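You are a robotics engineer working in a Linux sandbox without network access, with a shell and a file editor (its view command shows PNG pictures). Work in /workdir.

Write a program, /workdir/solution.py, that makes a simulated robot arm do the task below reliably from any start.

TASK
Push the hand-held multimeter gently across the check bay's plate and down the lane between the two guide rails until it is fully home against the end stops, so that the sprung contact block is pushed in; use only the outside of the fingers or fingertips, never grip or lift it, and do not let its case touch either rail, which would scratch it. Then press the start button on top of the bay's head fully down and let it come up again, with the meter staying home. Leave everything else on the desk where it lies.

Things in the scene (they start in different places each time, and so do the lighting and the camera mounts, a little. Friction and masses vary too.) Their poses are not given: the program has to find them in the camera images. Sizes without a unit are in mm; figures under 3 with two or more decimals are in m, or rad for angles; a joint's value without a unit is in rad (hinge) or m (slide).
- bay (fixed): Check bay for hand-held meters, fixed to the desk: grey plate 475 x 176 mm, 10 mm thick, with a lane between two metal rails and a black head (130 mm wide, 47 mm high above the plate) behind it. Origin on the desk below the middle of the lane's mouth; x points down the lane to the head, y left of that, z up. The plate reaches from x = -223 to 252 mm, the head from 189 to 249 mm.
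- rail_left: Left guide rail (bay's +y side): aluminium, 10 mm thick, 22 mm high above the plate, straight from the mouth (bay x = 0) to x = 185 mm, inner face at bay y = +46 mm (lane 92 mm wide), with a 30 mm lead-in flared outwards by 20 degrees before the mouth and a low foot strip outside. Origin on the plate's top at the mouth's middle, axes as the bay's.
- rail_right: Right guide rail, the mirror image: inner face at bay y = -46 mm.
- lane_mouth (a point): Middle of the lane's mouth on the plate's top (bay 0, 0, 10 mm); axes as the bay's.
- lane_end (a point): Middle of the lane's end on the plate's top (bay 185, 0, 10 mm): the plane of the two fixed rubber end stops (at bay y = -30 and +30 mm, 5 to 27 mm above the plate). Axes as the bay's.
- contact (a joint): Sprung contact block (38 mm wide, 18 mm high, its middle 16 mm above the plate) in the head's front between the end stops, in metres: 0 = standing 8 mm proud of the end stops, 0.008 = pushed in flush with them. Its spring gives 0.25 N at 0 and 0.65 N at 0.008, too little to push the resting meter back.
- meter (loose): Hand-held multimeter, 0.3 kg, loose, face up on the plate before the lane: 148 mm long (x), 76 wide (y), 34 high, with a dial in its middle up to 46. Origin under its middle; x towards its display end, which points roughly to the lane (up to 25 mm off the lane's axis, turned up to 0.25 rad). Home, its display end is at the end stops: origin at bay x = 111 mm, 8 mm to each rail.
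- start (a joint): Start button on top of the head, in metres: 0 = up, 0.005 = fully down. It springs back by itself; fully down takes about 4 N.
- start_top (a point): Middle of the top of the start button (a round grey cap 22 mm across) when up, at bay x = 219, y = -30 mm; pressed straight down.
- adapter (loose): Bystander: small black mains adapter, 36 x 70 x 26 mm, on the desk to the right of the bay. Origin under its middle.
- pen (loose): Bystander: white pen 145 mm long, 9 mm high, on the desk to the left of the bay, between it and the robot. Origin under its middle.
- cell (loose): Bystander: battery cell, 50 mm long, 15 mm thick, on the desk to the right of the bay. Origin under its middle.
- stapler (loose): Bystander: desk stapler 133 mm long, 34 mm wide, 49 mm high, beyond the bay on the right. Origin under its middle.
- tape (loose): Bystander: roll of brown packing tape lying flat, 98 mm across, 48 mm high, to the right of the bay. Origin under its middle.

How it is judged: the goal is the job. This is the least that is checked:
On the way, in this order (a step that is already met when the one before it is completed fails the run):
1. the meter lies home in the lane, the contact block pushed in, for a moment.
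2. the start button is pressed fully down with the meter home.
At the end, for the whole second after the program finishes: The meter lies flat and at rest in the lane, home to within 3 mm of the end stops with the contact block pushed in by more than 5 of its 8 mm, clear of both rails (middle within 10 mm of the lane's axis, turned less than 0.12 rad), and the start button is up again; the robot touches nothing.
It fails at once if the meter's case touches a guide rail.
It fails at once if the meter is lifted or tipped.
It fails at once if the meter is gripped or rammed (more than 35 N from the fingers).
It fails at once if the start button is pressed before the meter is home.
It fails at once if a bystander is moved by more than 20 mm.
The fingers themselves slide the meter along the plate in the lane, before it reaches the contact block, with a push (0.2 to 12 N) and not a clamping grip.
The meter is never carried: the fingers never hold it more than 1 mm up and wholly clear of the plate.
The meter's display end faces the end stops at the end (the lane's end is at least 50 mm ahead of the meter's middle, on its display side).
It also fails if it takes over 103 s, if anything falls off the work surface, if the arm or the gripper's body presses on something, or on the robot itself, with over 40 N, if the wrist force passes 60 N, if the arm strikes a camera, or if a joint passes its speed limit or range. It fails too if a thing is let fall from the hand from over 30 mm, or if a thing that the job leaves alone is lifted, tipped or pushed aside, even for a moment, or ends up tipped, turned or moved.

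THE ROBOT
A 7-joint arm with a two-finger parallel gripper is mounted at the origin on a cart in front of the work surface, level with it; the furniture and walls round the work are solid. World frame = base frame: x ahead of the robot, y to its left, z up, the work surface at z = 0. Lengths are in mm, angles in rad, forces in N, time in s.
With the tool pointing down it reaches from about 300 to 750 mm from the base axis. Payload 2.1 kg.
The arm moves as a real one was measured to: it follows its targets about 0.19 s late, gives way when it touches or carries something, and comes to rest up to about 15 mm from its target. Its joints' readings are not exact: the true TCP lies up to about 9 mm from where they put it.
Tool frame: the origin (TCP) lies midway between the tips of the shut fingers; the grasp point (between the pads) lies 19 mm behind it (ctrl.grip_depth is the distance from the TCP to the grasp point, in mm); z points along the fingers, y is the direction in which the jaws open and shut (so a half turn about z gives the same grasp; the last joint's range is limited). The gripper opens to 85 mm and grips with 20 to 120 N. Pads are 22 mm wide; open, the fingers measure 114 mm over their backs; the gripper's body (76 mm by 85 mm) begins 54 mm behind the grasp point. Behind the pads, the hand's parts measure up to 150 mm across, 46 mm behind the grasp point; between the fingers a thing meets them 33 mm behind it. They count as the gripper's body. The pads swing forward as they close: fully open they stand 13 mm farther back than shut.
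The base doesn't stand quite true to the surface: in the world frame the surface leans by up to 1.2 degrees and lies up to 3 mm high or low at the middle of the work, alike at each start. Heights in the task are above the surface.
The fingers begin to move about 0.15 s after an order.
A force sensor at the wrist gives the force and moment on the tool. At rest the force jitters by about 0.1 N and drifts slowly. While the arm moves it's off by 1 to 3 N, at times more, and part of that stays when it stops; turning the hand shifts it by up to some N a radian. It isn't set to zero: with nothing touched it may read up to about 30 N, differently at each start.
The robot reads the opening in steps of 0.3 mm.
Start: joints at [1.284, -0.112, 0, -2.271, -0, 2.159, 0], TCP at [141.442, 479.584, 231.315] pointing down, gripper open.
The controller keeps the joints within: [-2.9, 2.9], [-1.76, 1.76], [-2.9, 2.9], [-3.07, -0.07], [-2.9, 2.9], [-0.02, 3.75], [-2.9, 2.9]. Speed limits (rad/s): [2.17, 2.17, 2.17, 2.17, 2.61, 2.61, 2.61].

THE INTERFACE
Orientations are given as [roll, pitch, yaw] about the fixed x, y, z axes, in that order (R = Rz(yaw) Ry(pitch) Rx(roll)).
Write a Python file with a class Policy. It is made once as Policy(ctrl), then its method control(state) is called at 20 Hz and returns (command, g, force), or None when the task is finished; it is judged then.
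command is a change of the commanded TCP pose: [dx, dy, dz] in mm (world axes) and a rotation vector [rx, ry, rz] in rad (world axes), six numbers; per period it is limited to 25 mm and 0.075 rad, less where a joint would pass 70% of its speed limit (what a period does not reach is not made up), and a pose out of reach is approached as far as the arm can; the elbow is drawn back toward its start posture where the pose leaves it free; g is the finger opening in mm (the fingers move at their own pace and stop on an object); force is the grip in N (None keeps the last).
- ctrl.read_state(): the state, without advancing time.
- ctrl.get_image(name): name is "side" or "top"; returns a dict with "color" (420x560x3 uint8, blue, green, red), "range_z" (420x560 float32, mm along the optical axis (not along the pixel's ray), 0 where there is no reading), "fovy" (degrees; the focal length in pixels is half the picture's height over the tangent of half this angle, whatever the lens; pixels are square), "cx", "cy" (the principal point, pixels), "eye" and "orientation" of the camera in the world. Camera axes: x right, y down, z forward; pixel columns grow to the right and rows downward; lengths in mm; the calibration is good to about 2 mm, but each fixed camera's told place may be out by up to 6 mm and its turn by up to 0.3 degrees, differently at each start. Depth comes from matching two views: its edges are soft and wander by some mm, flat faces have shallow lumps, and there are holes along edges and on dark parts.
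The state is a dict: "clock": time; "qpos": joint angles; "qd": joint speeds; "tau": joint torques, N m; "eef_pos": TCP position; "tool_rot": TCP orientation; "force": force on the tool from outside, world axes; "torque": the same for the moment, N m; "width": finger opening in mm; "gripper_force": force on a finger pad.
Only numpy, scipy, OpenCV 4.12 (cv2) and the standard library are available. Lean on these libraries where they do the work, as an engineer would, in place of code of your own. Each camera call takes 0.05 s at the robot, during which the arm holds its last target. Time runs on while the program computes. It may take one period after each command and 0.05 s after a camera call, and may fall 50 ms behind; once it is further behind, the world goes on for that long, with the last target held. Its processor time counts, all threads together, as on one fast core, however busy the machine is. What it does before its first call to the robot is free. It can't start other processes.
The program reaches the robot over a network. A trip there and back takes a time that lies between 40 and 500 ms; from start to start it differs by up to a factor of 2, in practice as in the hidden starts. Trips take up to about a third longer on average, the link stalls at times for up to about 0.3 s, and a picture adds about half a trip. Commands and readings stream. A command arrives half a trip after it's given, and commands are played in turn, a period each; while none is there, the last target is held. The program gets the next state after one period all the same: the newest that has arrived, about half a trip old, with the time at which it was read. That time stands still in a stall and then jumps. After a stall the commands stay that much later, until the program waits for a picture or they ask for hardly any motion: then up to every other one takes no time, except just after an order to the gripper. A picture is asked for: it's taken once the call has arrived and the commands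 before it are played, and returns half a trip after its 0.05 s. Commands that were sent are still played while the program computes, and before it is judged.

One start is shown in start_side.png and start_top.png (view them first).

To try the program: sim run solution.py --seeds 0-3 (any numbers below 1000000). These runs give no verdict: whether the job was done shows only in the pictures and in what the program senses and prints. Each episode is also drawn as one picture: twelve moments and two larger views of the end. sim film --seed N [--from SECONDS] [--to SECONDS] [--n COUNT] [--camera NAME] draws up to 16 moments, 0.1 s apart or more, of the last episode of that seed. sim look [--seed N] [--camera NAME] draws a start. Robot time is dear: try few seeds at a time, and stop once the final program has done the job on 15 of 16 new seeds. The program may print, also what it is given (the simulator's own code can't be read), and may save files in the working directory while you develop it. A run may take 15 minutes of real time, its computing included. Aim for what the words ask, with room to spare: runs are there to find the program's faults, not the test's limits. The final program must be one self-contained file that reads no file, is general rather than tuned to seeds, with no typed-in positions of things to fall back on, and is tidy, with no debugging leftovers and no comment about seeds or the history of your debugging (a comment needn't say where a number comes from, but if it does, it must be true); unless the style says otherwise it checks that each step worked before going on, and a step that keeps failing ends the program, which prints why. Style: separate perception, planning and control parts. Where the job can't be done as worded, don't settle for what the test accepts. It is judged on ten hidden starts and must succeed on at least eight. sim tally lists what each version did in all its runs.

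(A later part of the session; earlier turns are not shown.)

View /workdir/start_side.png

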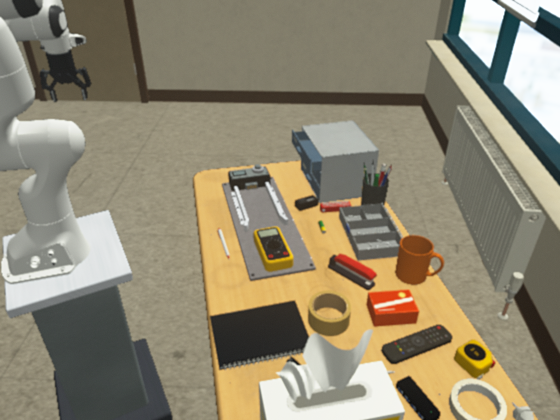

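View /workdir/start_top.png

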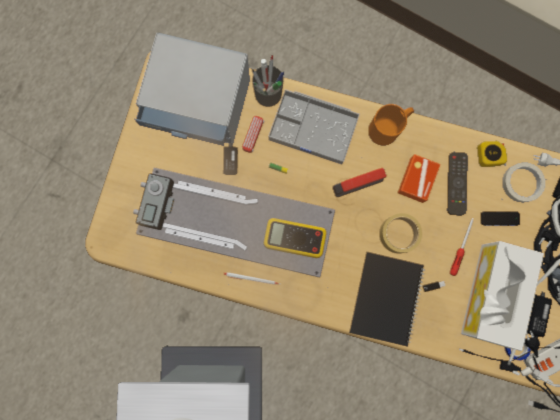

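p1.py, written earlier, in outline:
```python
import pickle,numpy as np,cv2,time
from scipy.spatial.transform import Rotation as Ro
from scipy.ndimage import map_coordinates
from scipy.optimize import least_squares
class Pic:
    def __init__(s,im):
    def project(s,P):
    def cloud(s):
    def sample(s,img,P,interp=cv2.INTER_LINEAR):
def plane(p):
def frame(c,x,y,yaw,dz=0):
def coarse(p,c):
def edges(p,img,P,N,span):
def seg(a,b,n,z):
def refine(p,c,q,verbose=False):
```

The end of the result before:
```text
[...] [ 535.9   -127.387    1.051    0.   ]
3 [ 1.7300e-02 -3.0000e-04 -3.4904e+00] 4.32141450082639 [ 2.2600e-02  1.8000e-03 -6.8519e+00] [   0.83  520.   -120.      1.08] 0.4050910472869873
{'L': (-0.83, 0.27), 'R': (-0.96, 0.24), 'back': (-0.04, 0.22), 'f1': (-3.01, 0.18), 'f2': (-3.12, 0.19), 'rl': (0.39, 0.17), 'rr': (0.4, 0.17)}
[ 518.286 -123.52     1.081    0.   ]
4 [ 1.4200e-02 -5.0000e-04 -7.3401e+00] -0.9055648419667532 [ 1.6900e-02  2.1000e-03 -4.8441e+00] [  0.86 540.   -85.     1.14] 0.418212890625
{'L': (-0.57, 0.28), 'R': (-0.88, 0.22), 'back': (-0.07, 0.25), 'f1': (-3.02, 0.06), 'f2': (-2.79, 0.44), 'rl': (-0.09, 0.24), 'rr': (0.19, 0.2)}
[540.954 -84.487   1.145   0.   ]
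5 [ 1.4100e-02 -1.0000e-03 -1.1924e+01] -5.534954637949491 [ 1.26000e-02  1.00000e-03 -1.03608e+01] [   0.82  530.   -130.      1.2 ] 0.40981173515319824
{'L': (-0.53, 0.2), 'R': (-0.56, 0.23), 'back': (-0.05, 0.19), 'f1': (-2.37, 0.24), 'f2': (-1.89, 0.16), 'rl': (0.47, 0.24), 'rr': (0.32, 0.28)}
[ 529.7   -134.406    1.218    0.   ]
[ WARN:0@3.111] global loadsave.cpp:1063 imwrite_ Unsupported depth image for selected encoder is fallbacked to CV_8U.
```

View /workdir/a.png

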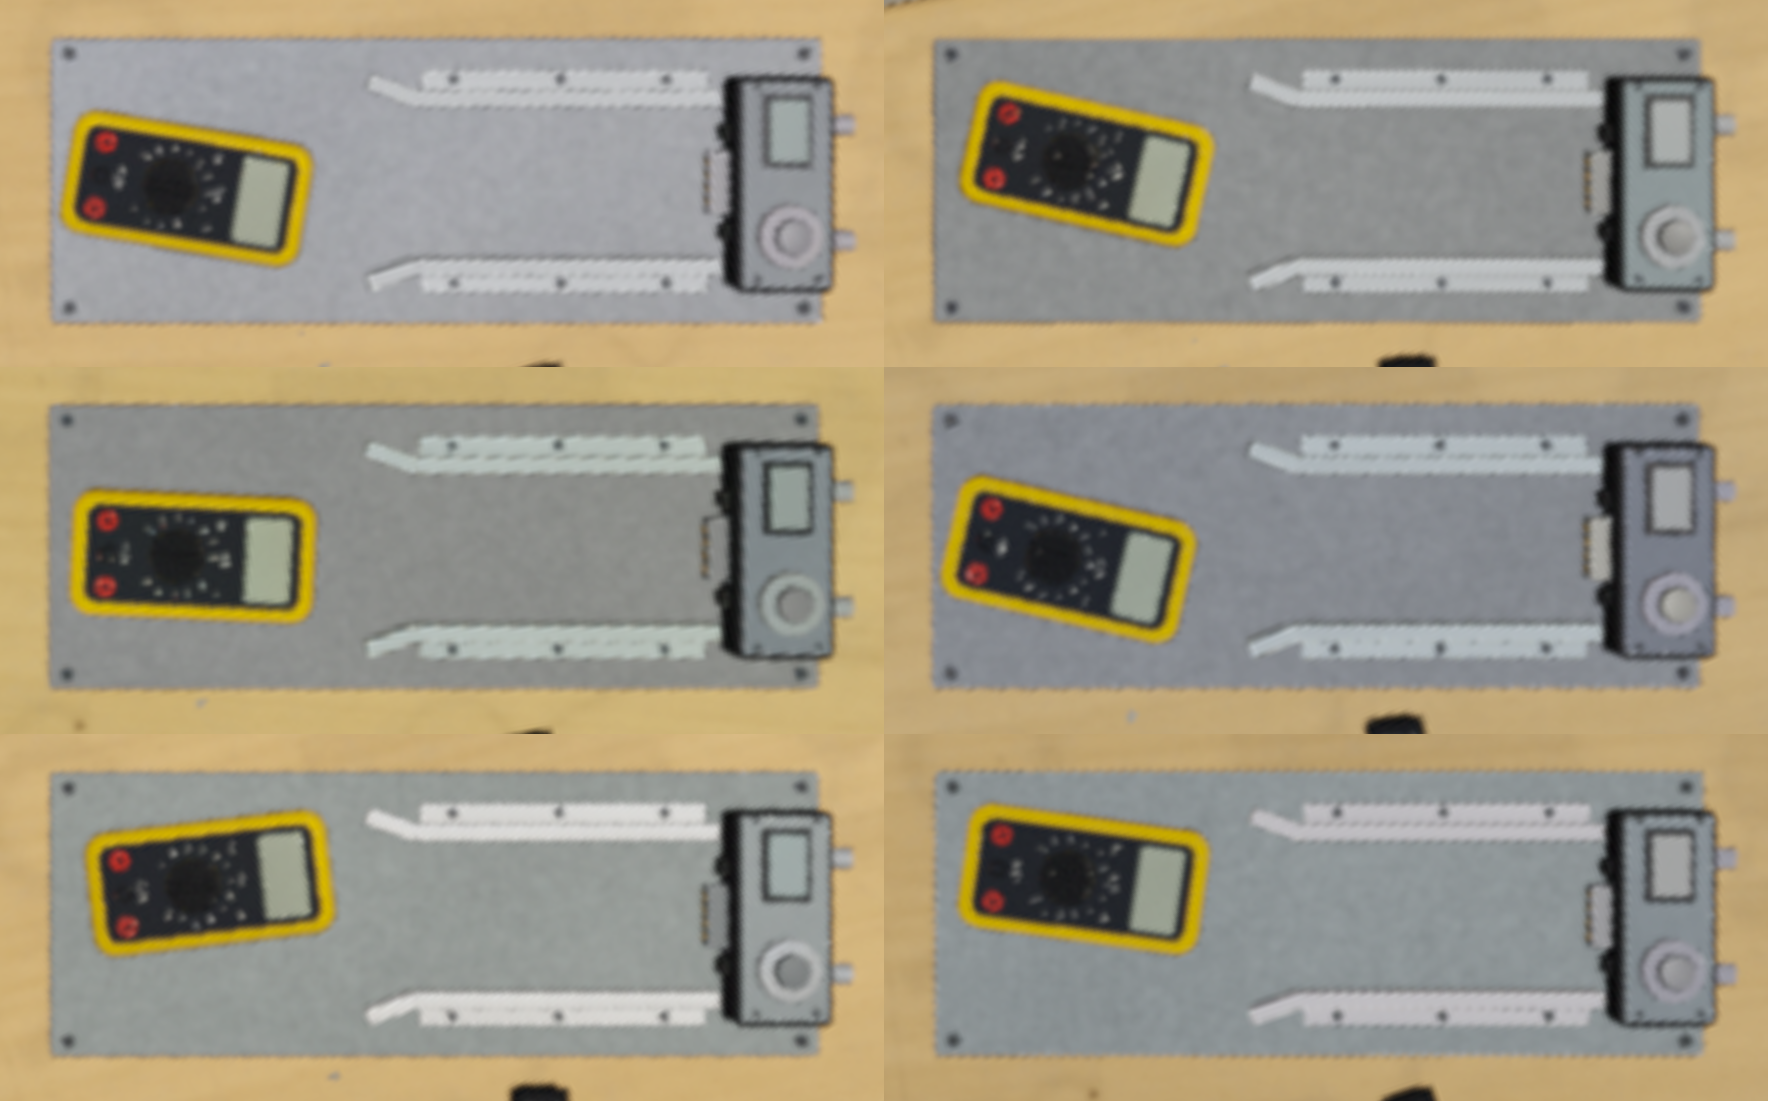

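```bash
cd /workdir; mkdir -p ex; (sed '/^if __name__/,$d' p1.py; cat <<'E'
import os
class Policy:
    def __init__(s,ctrl):
        s.c=ctrl;s.g=s.run();s.log=[];s.pics=[];s.w=85;s.tag=''
    def control(s,st):
        s.st=st
        c=next(s.g,None)
        if c is None:
            pickle.dump((s.log,s.pics,s.B),open('ex/e%d.pkl'%int(abs(s.B[1][0])),'wb'));return None
        s.log.append((s.tag,dict(st),s.p.copy(),s.R.as_rotvec()))
        return c,s.w,20
    def go(s,p,R,T,wait=0,smooth=True):
        p=s.B[0]@np.array(p,float)+s.B[1];n=int(T*20);p0=s.p.copy();r=(R*s.R.inv()).as_rotvec();last=0;dp=p-p0
        for i in range(1,n+1):
            a=i/n
            if smooth:a=a*a*(3-2*a)
            d=a-last;last=a;s.p=s.p+dp*d;s.R=Ro.from_rotvec(r*d)*s.R
            yield np.r_[dp*d,r*d]
        for i in range(int(wait*20)):yield np.zeros(6)
    def rot(s,yaw,tilt):
        return Ro.from_matrix(s.B[0])*Ro.from_euler('z',yaw)*Ro.from_euler('y',-tilt)*Ro.from_euler('x',np.pi)
    def snap(s):
        s.pics.append((s.tag,s.c.get_image('top'),s.c.get_image('side'),s.c.read_state()))
    def run(s):
        s.snap();p=Pic(s.pics[0][1]);c=plane(p);b=coarse(p,c);q,_=refine(p,c,b[1:]);s.B=frame(c,*q)
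        s.p=np.array(s.st['eef_pos']);s.R=Ro.from_euler('xyz',s.st['tool_rot'])
        s.w=36;s.tag='transit'
        yield from s.go([60,0,200],s.rot(0,.5),3)
        yield from s.go([-250,0,100],s.rot(0,.5),2)
        yield from s.go([-250,0,45],s.rot(0,.5),1,1.5);s.tag='rear';s.snap()
        yield from s.go([-250,0,100],s.rot(0,.5),1)
        yield from s.go([-130,100,100],s.rot(-np.pi/2,.5),2,1);s.tag='left';s.snap()
        yield from s.go([-130,-100,100],s.rot(-np.pi/2,-.3),2.5,1);s.tag='right';s.snap()
        yield from s.go([-60,0,100],s.rot(0,.5),2.5,1);s.tag='slowx'
        yield from s.go([20,0,100],s.rot(0,.5),4,1,False);s.tag='slowy'
        yield from s.go([20,15,100],s.rot(0,.5),3,.5,False)
        yield from s.go([20,0,100],s.rot(0,.5),3,.5,False);s.tag='yaw'
        yield from s.go([20,0,100],s.rot(.1,.5),2,.5,False)
        yield from s.go([20,0,100],s.rot(0,.5),2,.5,False);s.tag='down'
        yield from s.go([60,0,45],s.rot(0,.5),1.5,1);s.tag='lane';s.snap()
        f0=s.st['force'][2];s.tag='touch'
        for i in range(140):
            if s.st['force'][2]-f0>8:break
            s.p[2]-=.5;yield np.array([0,0,-.5,0,0,0])
        for i in range(15):yield np.zeros(6)
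        s.snap();s.tag='up'
        yield from s.go([60,0,120],s.rot(0,.5),1.5);s.w=0
        yield from s.go([219,-30,95],s.rot(0,0),2,1);s.tag='btn0';s.snap()
        yield from s.go([219,-30,95],s.rot(0,-.3),1,1);s.tag='btn-.3';s.snap()
E
) > ex1.py; sim run ex1.py --seeds 0; ls ex pics
```

```text
seed 0: ran (55.8 s, 0.52 s of it while the program computed)
  peaks (forces smoothed over 0.04 s; joint_speed as a share of its limit): {'wrist_N': 12.62, 'joint_speed': 0.72}
seed 0 drawn, picture: /workdir/pics/film_7_0.png
1 run
ex:
e535.pkl

pics:
film_7_0.png
```

View /workdir/pics/film_7_0.png

```bash
cd /workdir; python3 -c "import matplotlib" ; cat > plot.py <<'E'
import numpy as np,cv2
def plot(t,series,fn,W=1700,H=210,marks=()):
    out=[]
    for name,Y in series:
        Y=np.array(Y).reshape(len(t),-1);im=np.full((H,W,3),255,np.uint8);lo,hi=Y.min(),Y.max();hi+=1e-6
        X=((t-t[0])/(t[-1]-t[0])*(W-60)+55)
        for v in np.linspace(lo,hi,5):
            y=int(H-10-(v-lo)/(hi-lo)*(H-25));cv2.line(im,(55,y),(W,y),(225,225,225));cv2.putText(im,'%.3g'%v,(0,y),0,.4,(0,0,0))
        for tm,s in marks:
            x=int((tm-t[0])/(t[-1]-t[0])*(W-60)+55);cv2.line(im,(x,0),(x,H),(200,200,200));cv2.putText(im,'%s %.0f'%(s,tm),(x,H-1),0,.35,(0,0,0))
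        for k in range(Y.shape[1]):
            cv2.polylines(im,[np.c_[X,H-10-(Y[:,k]-lo)/(hi-lo)*(H-25)].astype(np.int32)],False,[(0,0,220),(0,160,0),(220,0,0),(0,0,0),(200,0,200),(0,200,200),(200,200,0)][k],1,cv2.LINE_AA)
        cv2.putText(im,name,(60,12),0,.5,(0,0,0));out.append(im)
    cv2.imwrite(fn,np.vstack(out))
E
cat > an1.py <<'E'
from p1 import *;from plot import plot
log,pics,B=pickle.load(open('ex/e535.pkl','rb'))
t=np.array([l[1]['clock'] for l in log]);E=np.array([l[1]['eef_pos'] for l in log]);C=np.array([l[2] for l in log])
er=(Ro.from_euler('xyz',[l[1]['tool_rot'] for l in log])*Ro.from_rotvec([l[3] for l in log]).inv()).as_rotvec()@B[0]
F=np.array([l[1]['force'] for l in log]);F-=F[0]
marks=[(t[i],log[i][0]) for i in range(len(log)) if i==0 or log[i][0]!=log[i-1][0]]
plot(t,[('pos',(E-B[1])@B[0]),('err',np.clip((E-C)@B[0],-20,20)),('roterr',np.clip(er,-.06,.06)),('F',F@B[0]),('q',[l[1]['qpos'] for l in log])],'a.png',H=260,marks=marks)
rows=[]
for tag,a,b,st in pics[1:]:
    r=[]
    for im in(a,b):
        p=Pic(im);uv=p.project(st['eef_pos']);
        c=cv2.resize(cv2.getRectSubPix(im['color'],(100,100),tuple(map(float,uv))),None,fx=4.5,fy=4.5,interpolation=cv2.INTER_CUBIC);cv2.circle(c,(225,225),2,(0,0,255),-1);cv2.putText(c,tag,(5,20),0,.7,(255,0,0),2);r.append(c)
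    rows.append(np.hstack(r))
rows.append(rows[0]*0)
cv2.imwrite('b.png',np.hstack([np.vstack(rows[:4]),np.vstack(rows[4:8])]))
E
python3 an1.py
```

View /workdir/a.png

View /workdir/b.png

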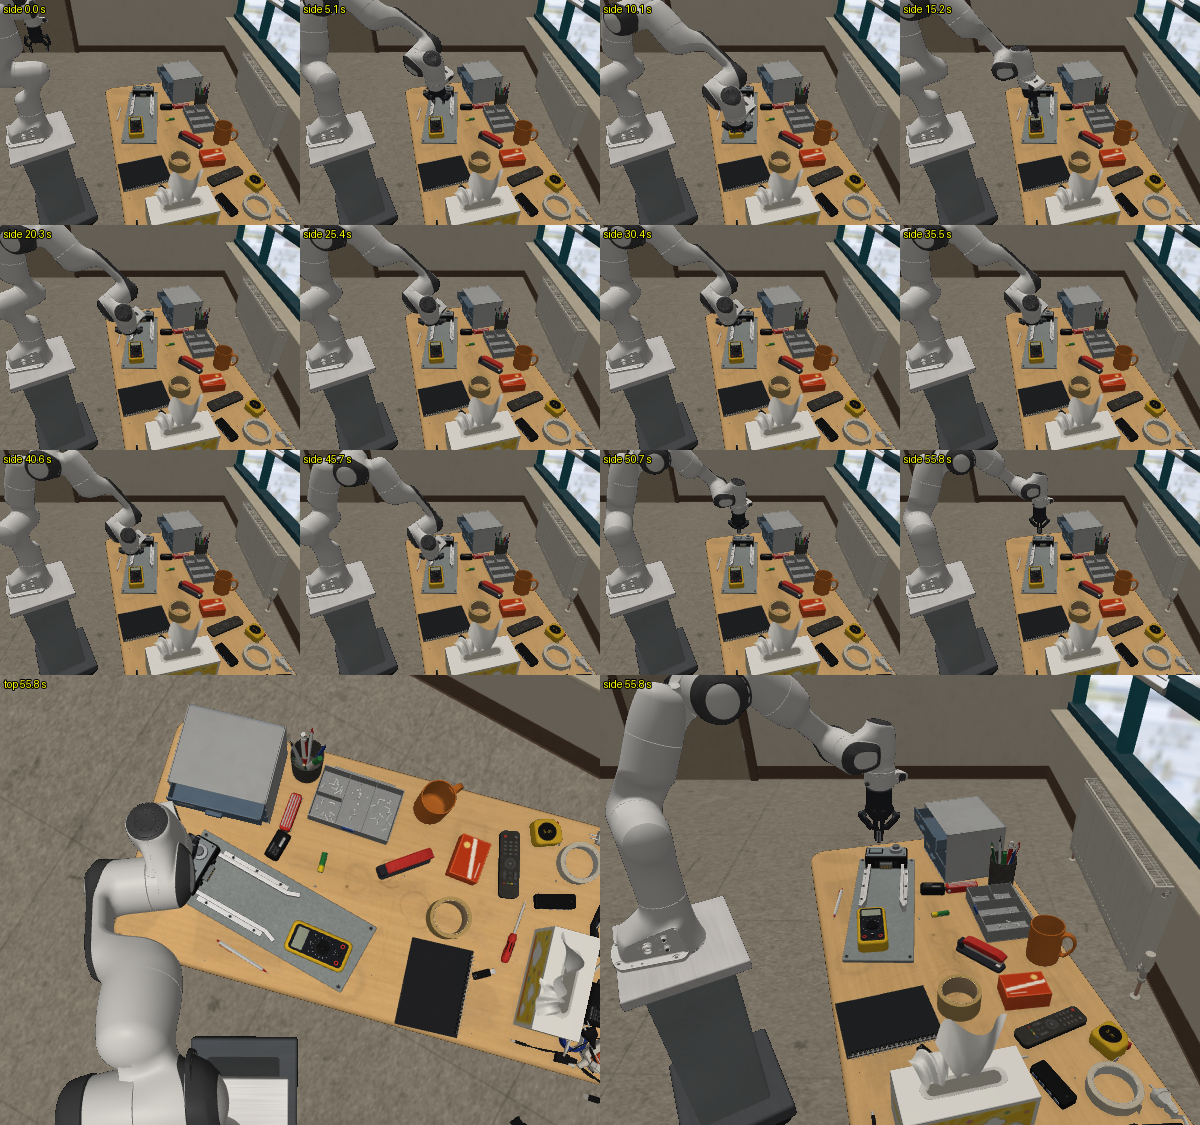

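```text
Traceback (most recent call last):
  File "<string>", line 1, in <module>
    import matplotlib
ModuleNotFoundError: No module named 'matplotlib'
```

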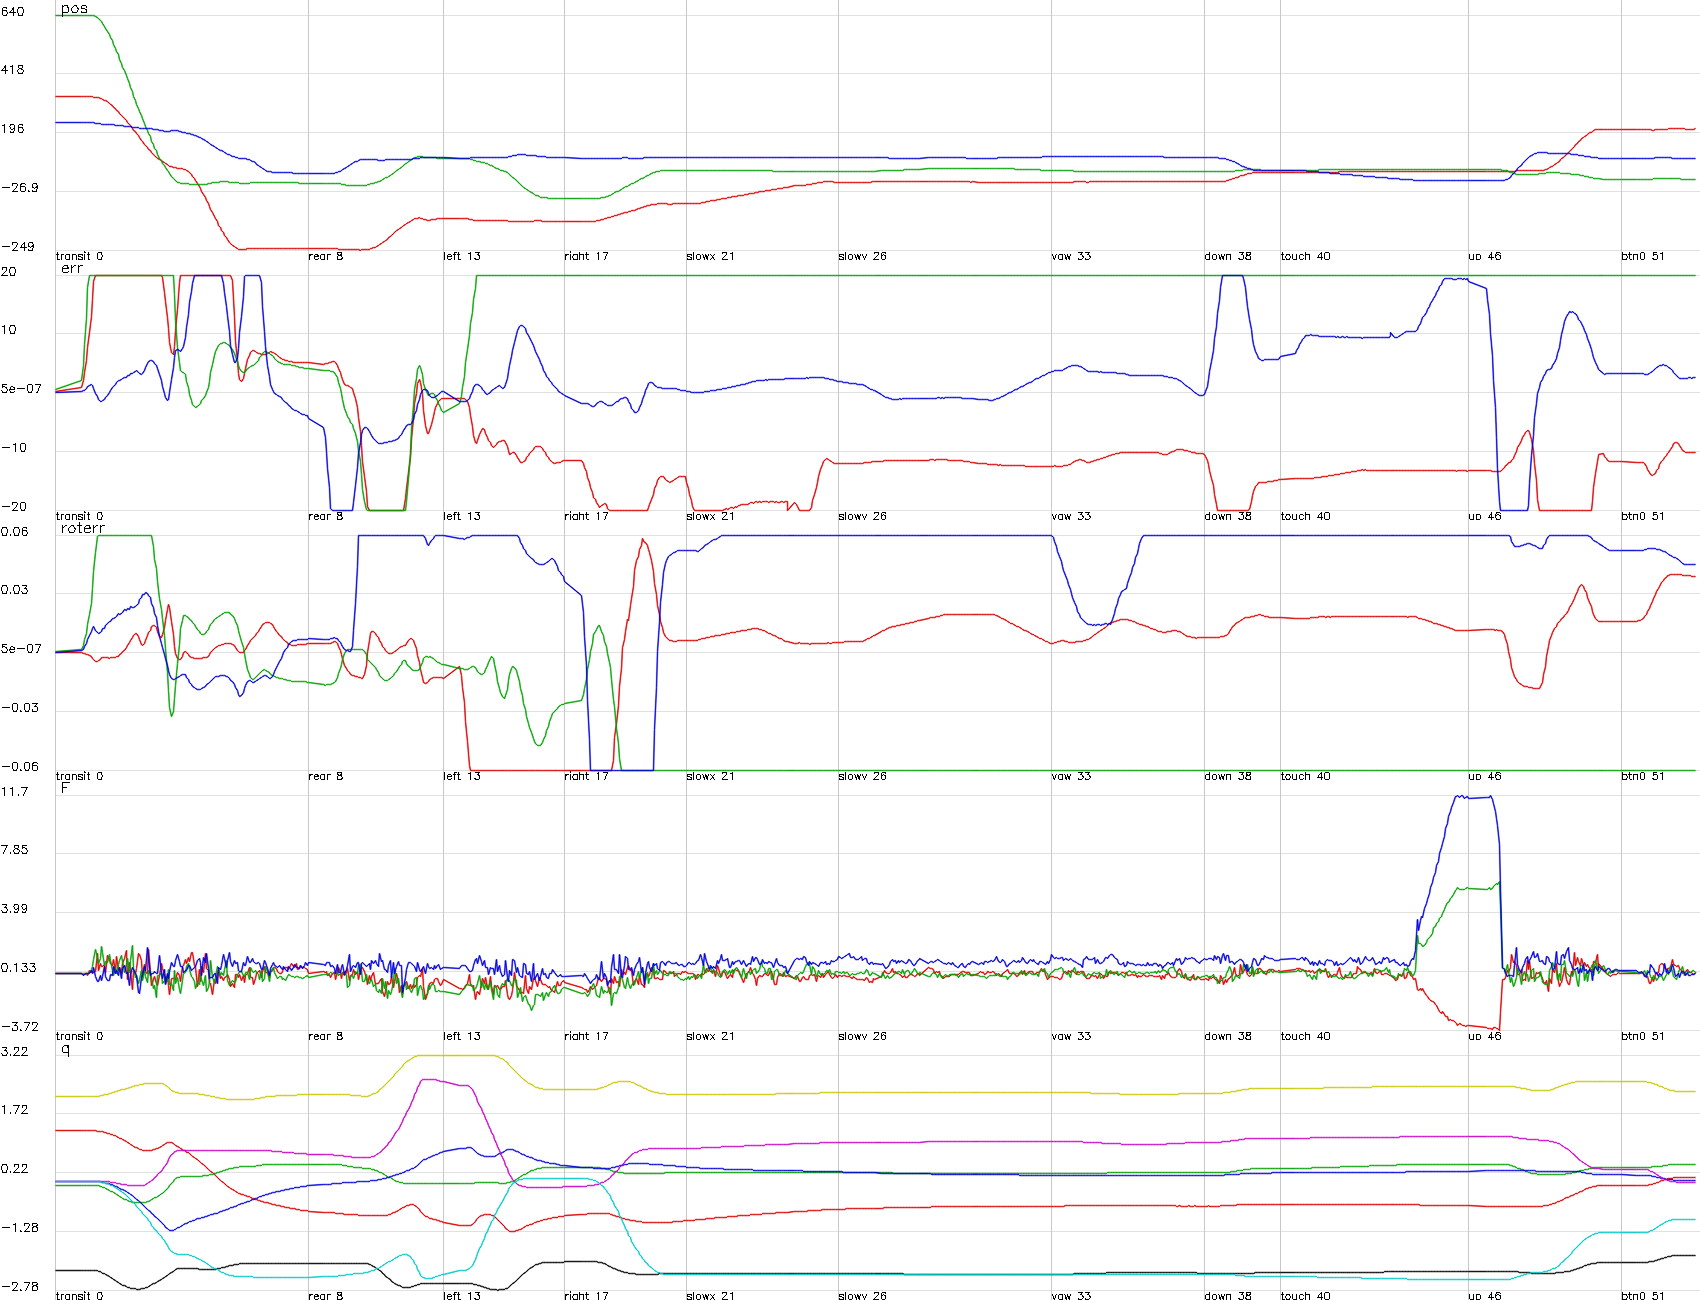

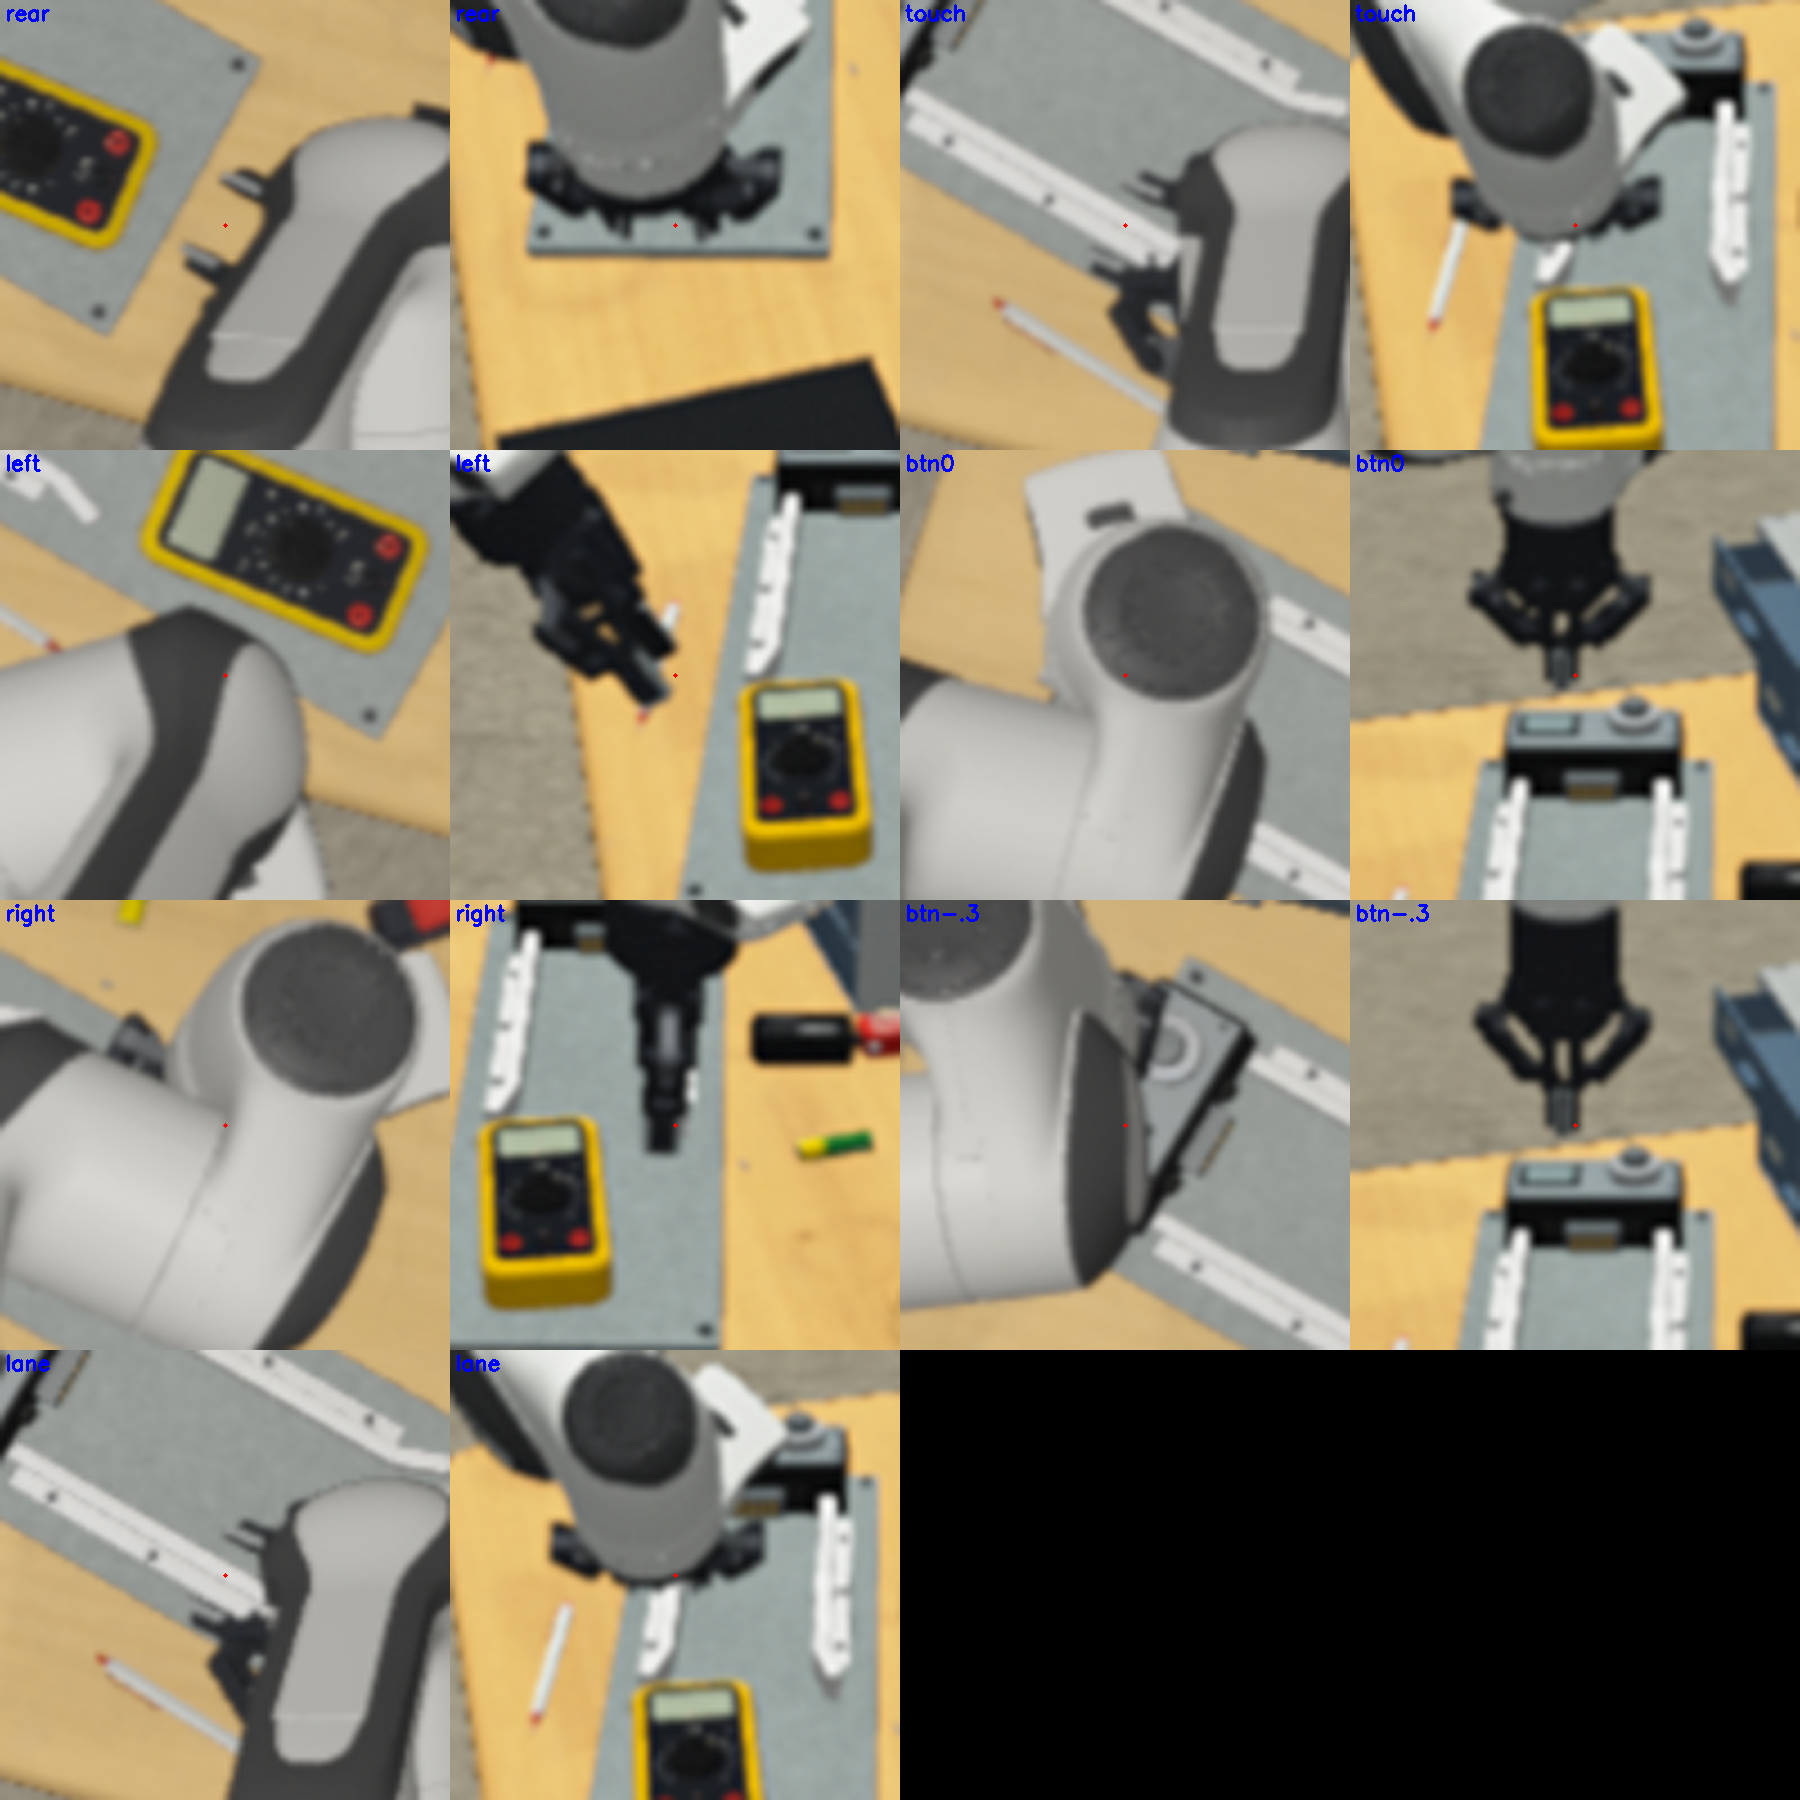

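```bash
cd /workdir; cat >> an1.py <<'E'
k=(t>20.5)&(t<48);i0=np.where(k)[0][0]
Eb=(E-E[i0])@B[0];Cb=(C-C[i0])@B[0]
Rm=Ro.from_euler('xyz',[l[1]['tool_rot'] for l in log]);Rc=Ro.from_rotvec([l[3] for l in log])
rm=(Rm*Rm[i0].inv()).as_rotvec()@B[0];rc=(Rc*Rc[i0].inv()).as_rotvec()@B[0]
Q=np.array([l[1]['qpos'] for l in log])
plot(t[k],[('x',np.c_[Eb[k,0],Cb[k,0]]),('y',np.c_[Eb[k,1],Cb[k,1]]),('err',np.clip(Eb-np.roll(Cb,6,0),-12,12)[k]),('rot',np.c_[rm,rc[:,2]][k]),('q',(Q-Q[i0])[k])],'a.png',H=260,marks=marks)
print(np.unique(np.diff(t).round(3),return_counts=True))
for tag,a,b,st in pics: print(tag,st['qpos'].round(2),st['width'])
E
python3 an1.py
```

View /workdir/a.png

```text
(array([0.   , 0.008, 0.017, 0.033, 0.042, 0.05 , 0.058, 0.067, 0.1  ,
       0.133, 0.142, 0.208, 0.233, 0.25 , 0.292, 0.492, 0.517, 0.525,
       0.55 , 0.567, 0.875]), array([ 17,   2,   2,   1, 241, 483, 243,   1,   1,   1,   1,   1,   1,
         1,   1,   2,   1,   1,   1,   1,   1]))
 [ 1.28 -0.11 -0.   -2.27  0.    2.16  0.  ] 85.412
rear [-0.8   0.44 -0.08 -2.1   0.67  2.22 -2.44] 35.894000000000005
left [-1.13 -0.05  0.84 -2.61  2.45  3.21 -2.27] 35.894000000000005
right [-0.84  0.35  0.35 -2.06 -0.12  2.35  0.06] 35.894000000000005
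lane [-0.59  0.33  0.21 -2.34  1.1   2.36 -2.44] 35.894000000000005
touch [-0.64  0.43  0.26 -2.31  1.13  2.42 -2.52] 35.894000000000005
btn0 [-0.11  0.36  0.16 -2.07  0.31  2.53 -1.32] 0.0
btn-.3 [ 0.09  0.43  0.02 -1.89 -0.02  2.29 -0.98] 0.0
```

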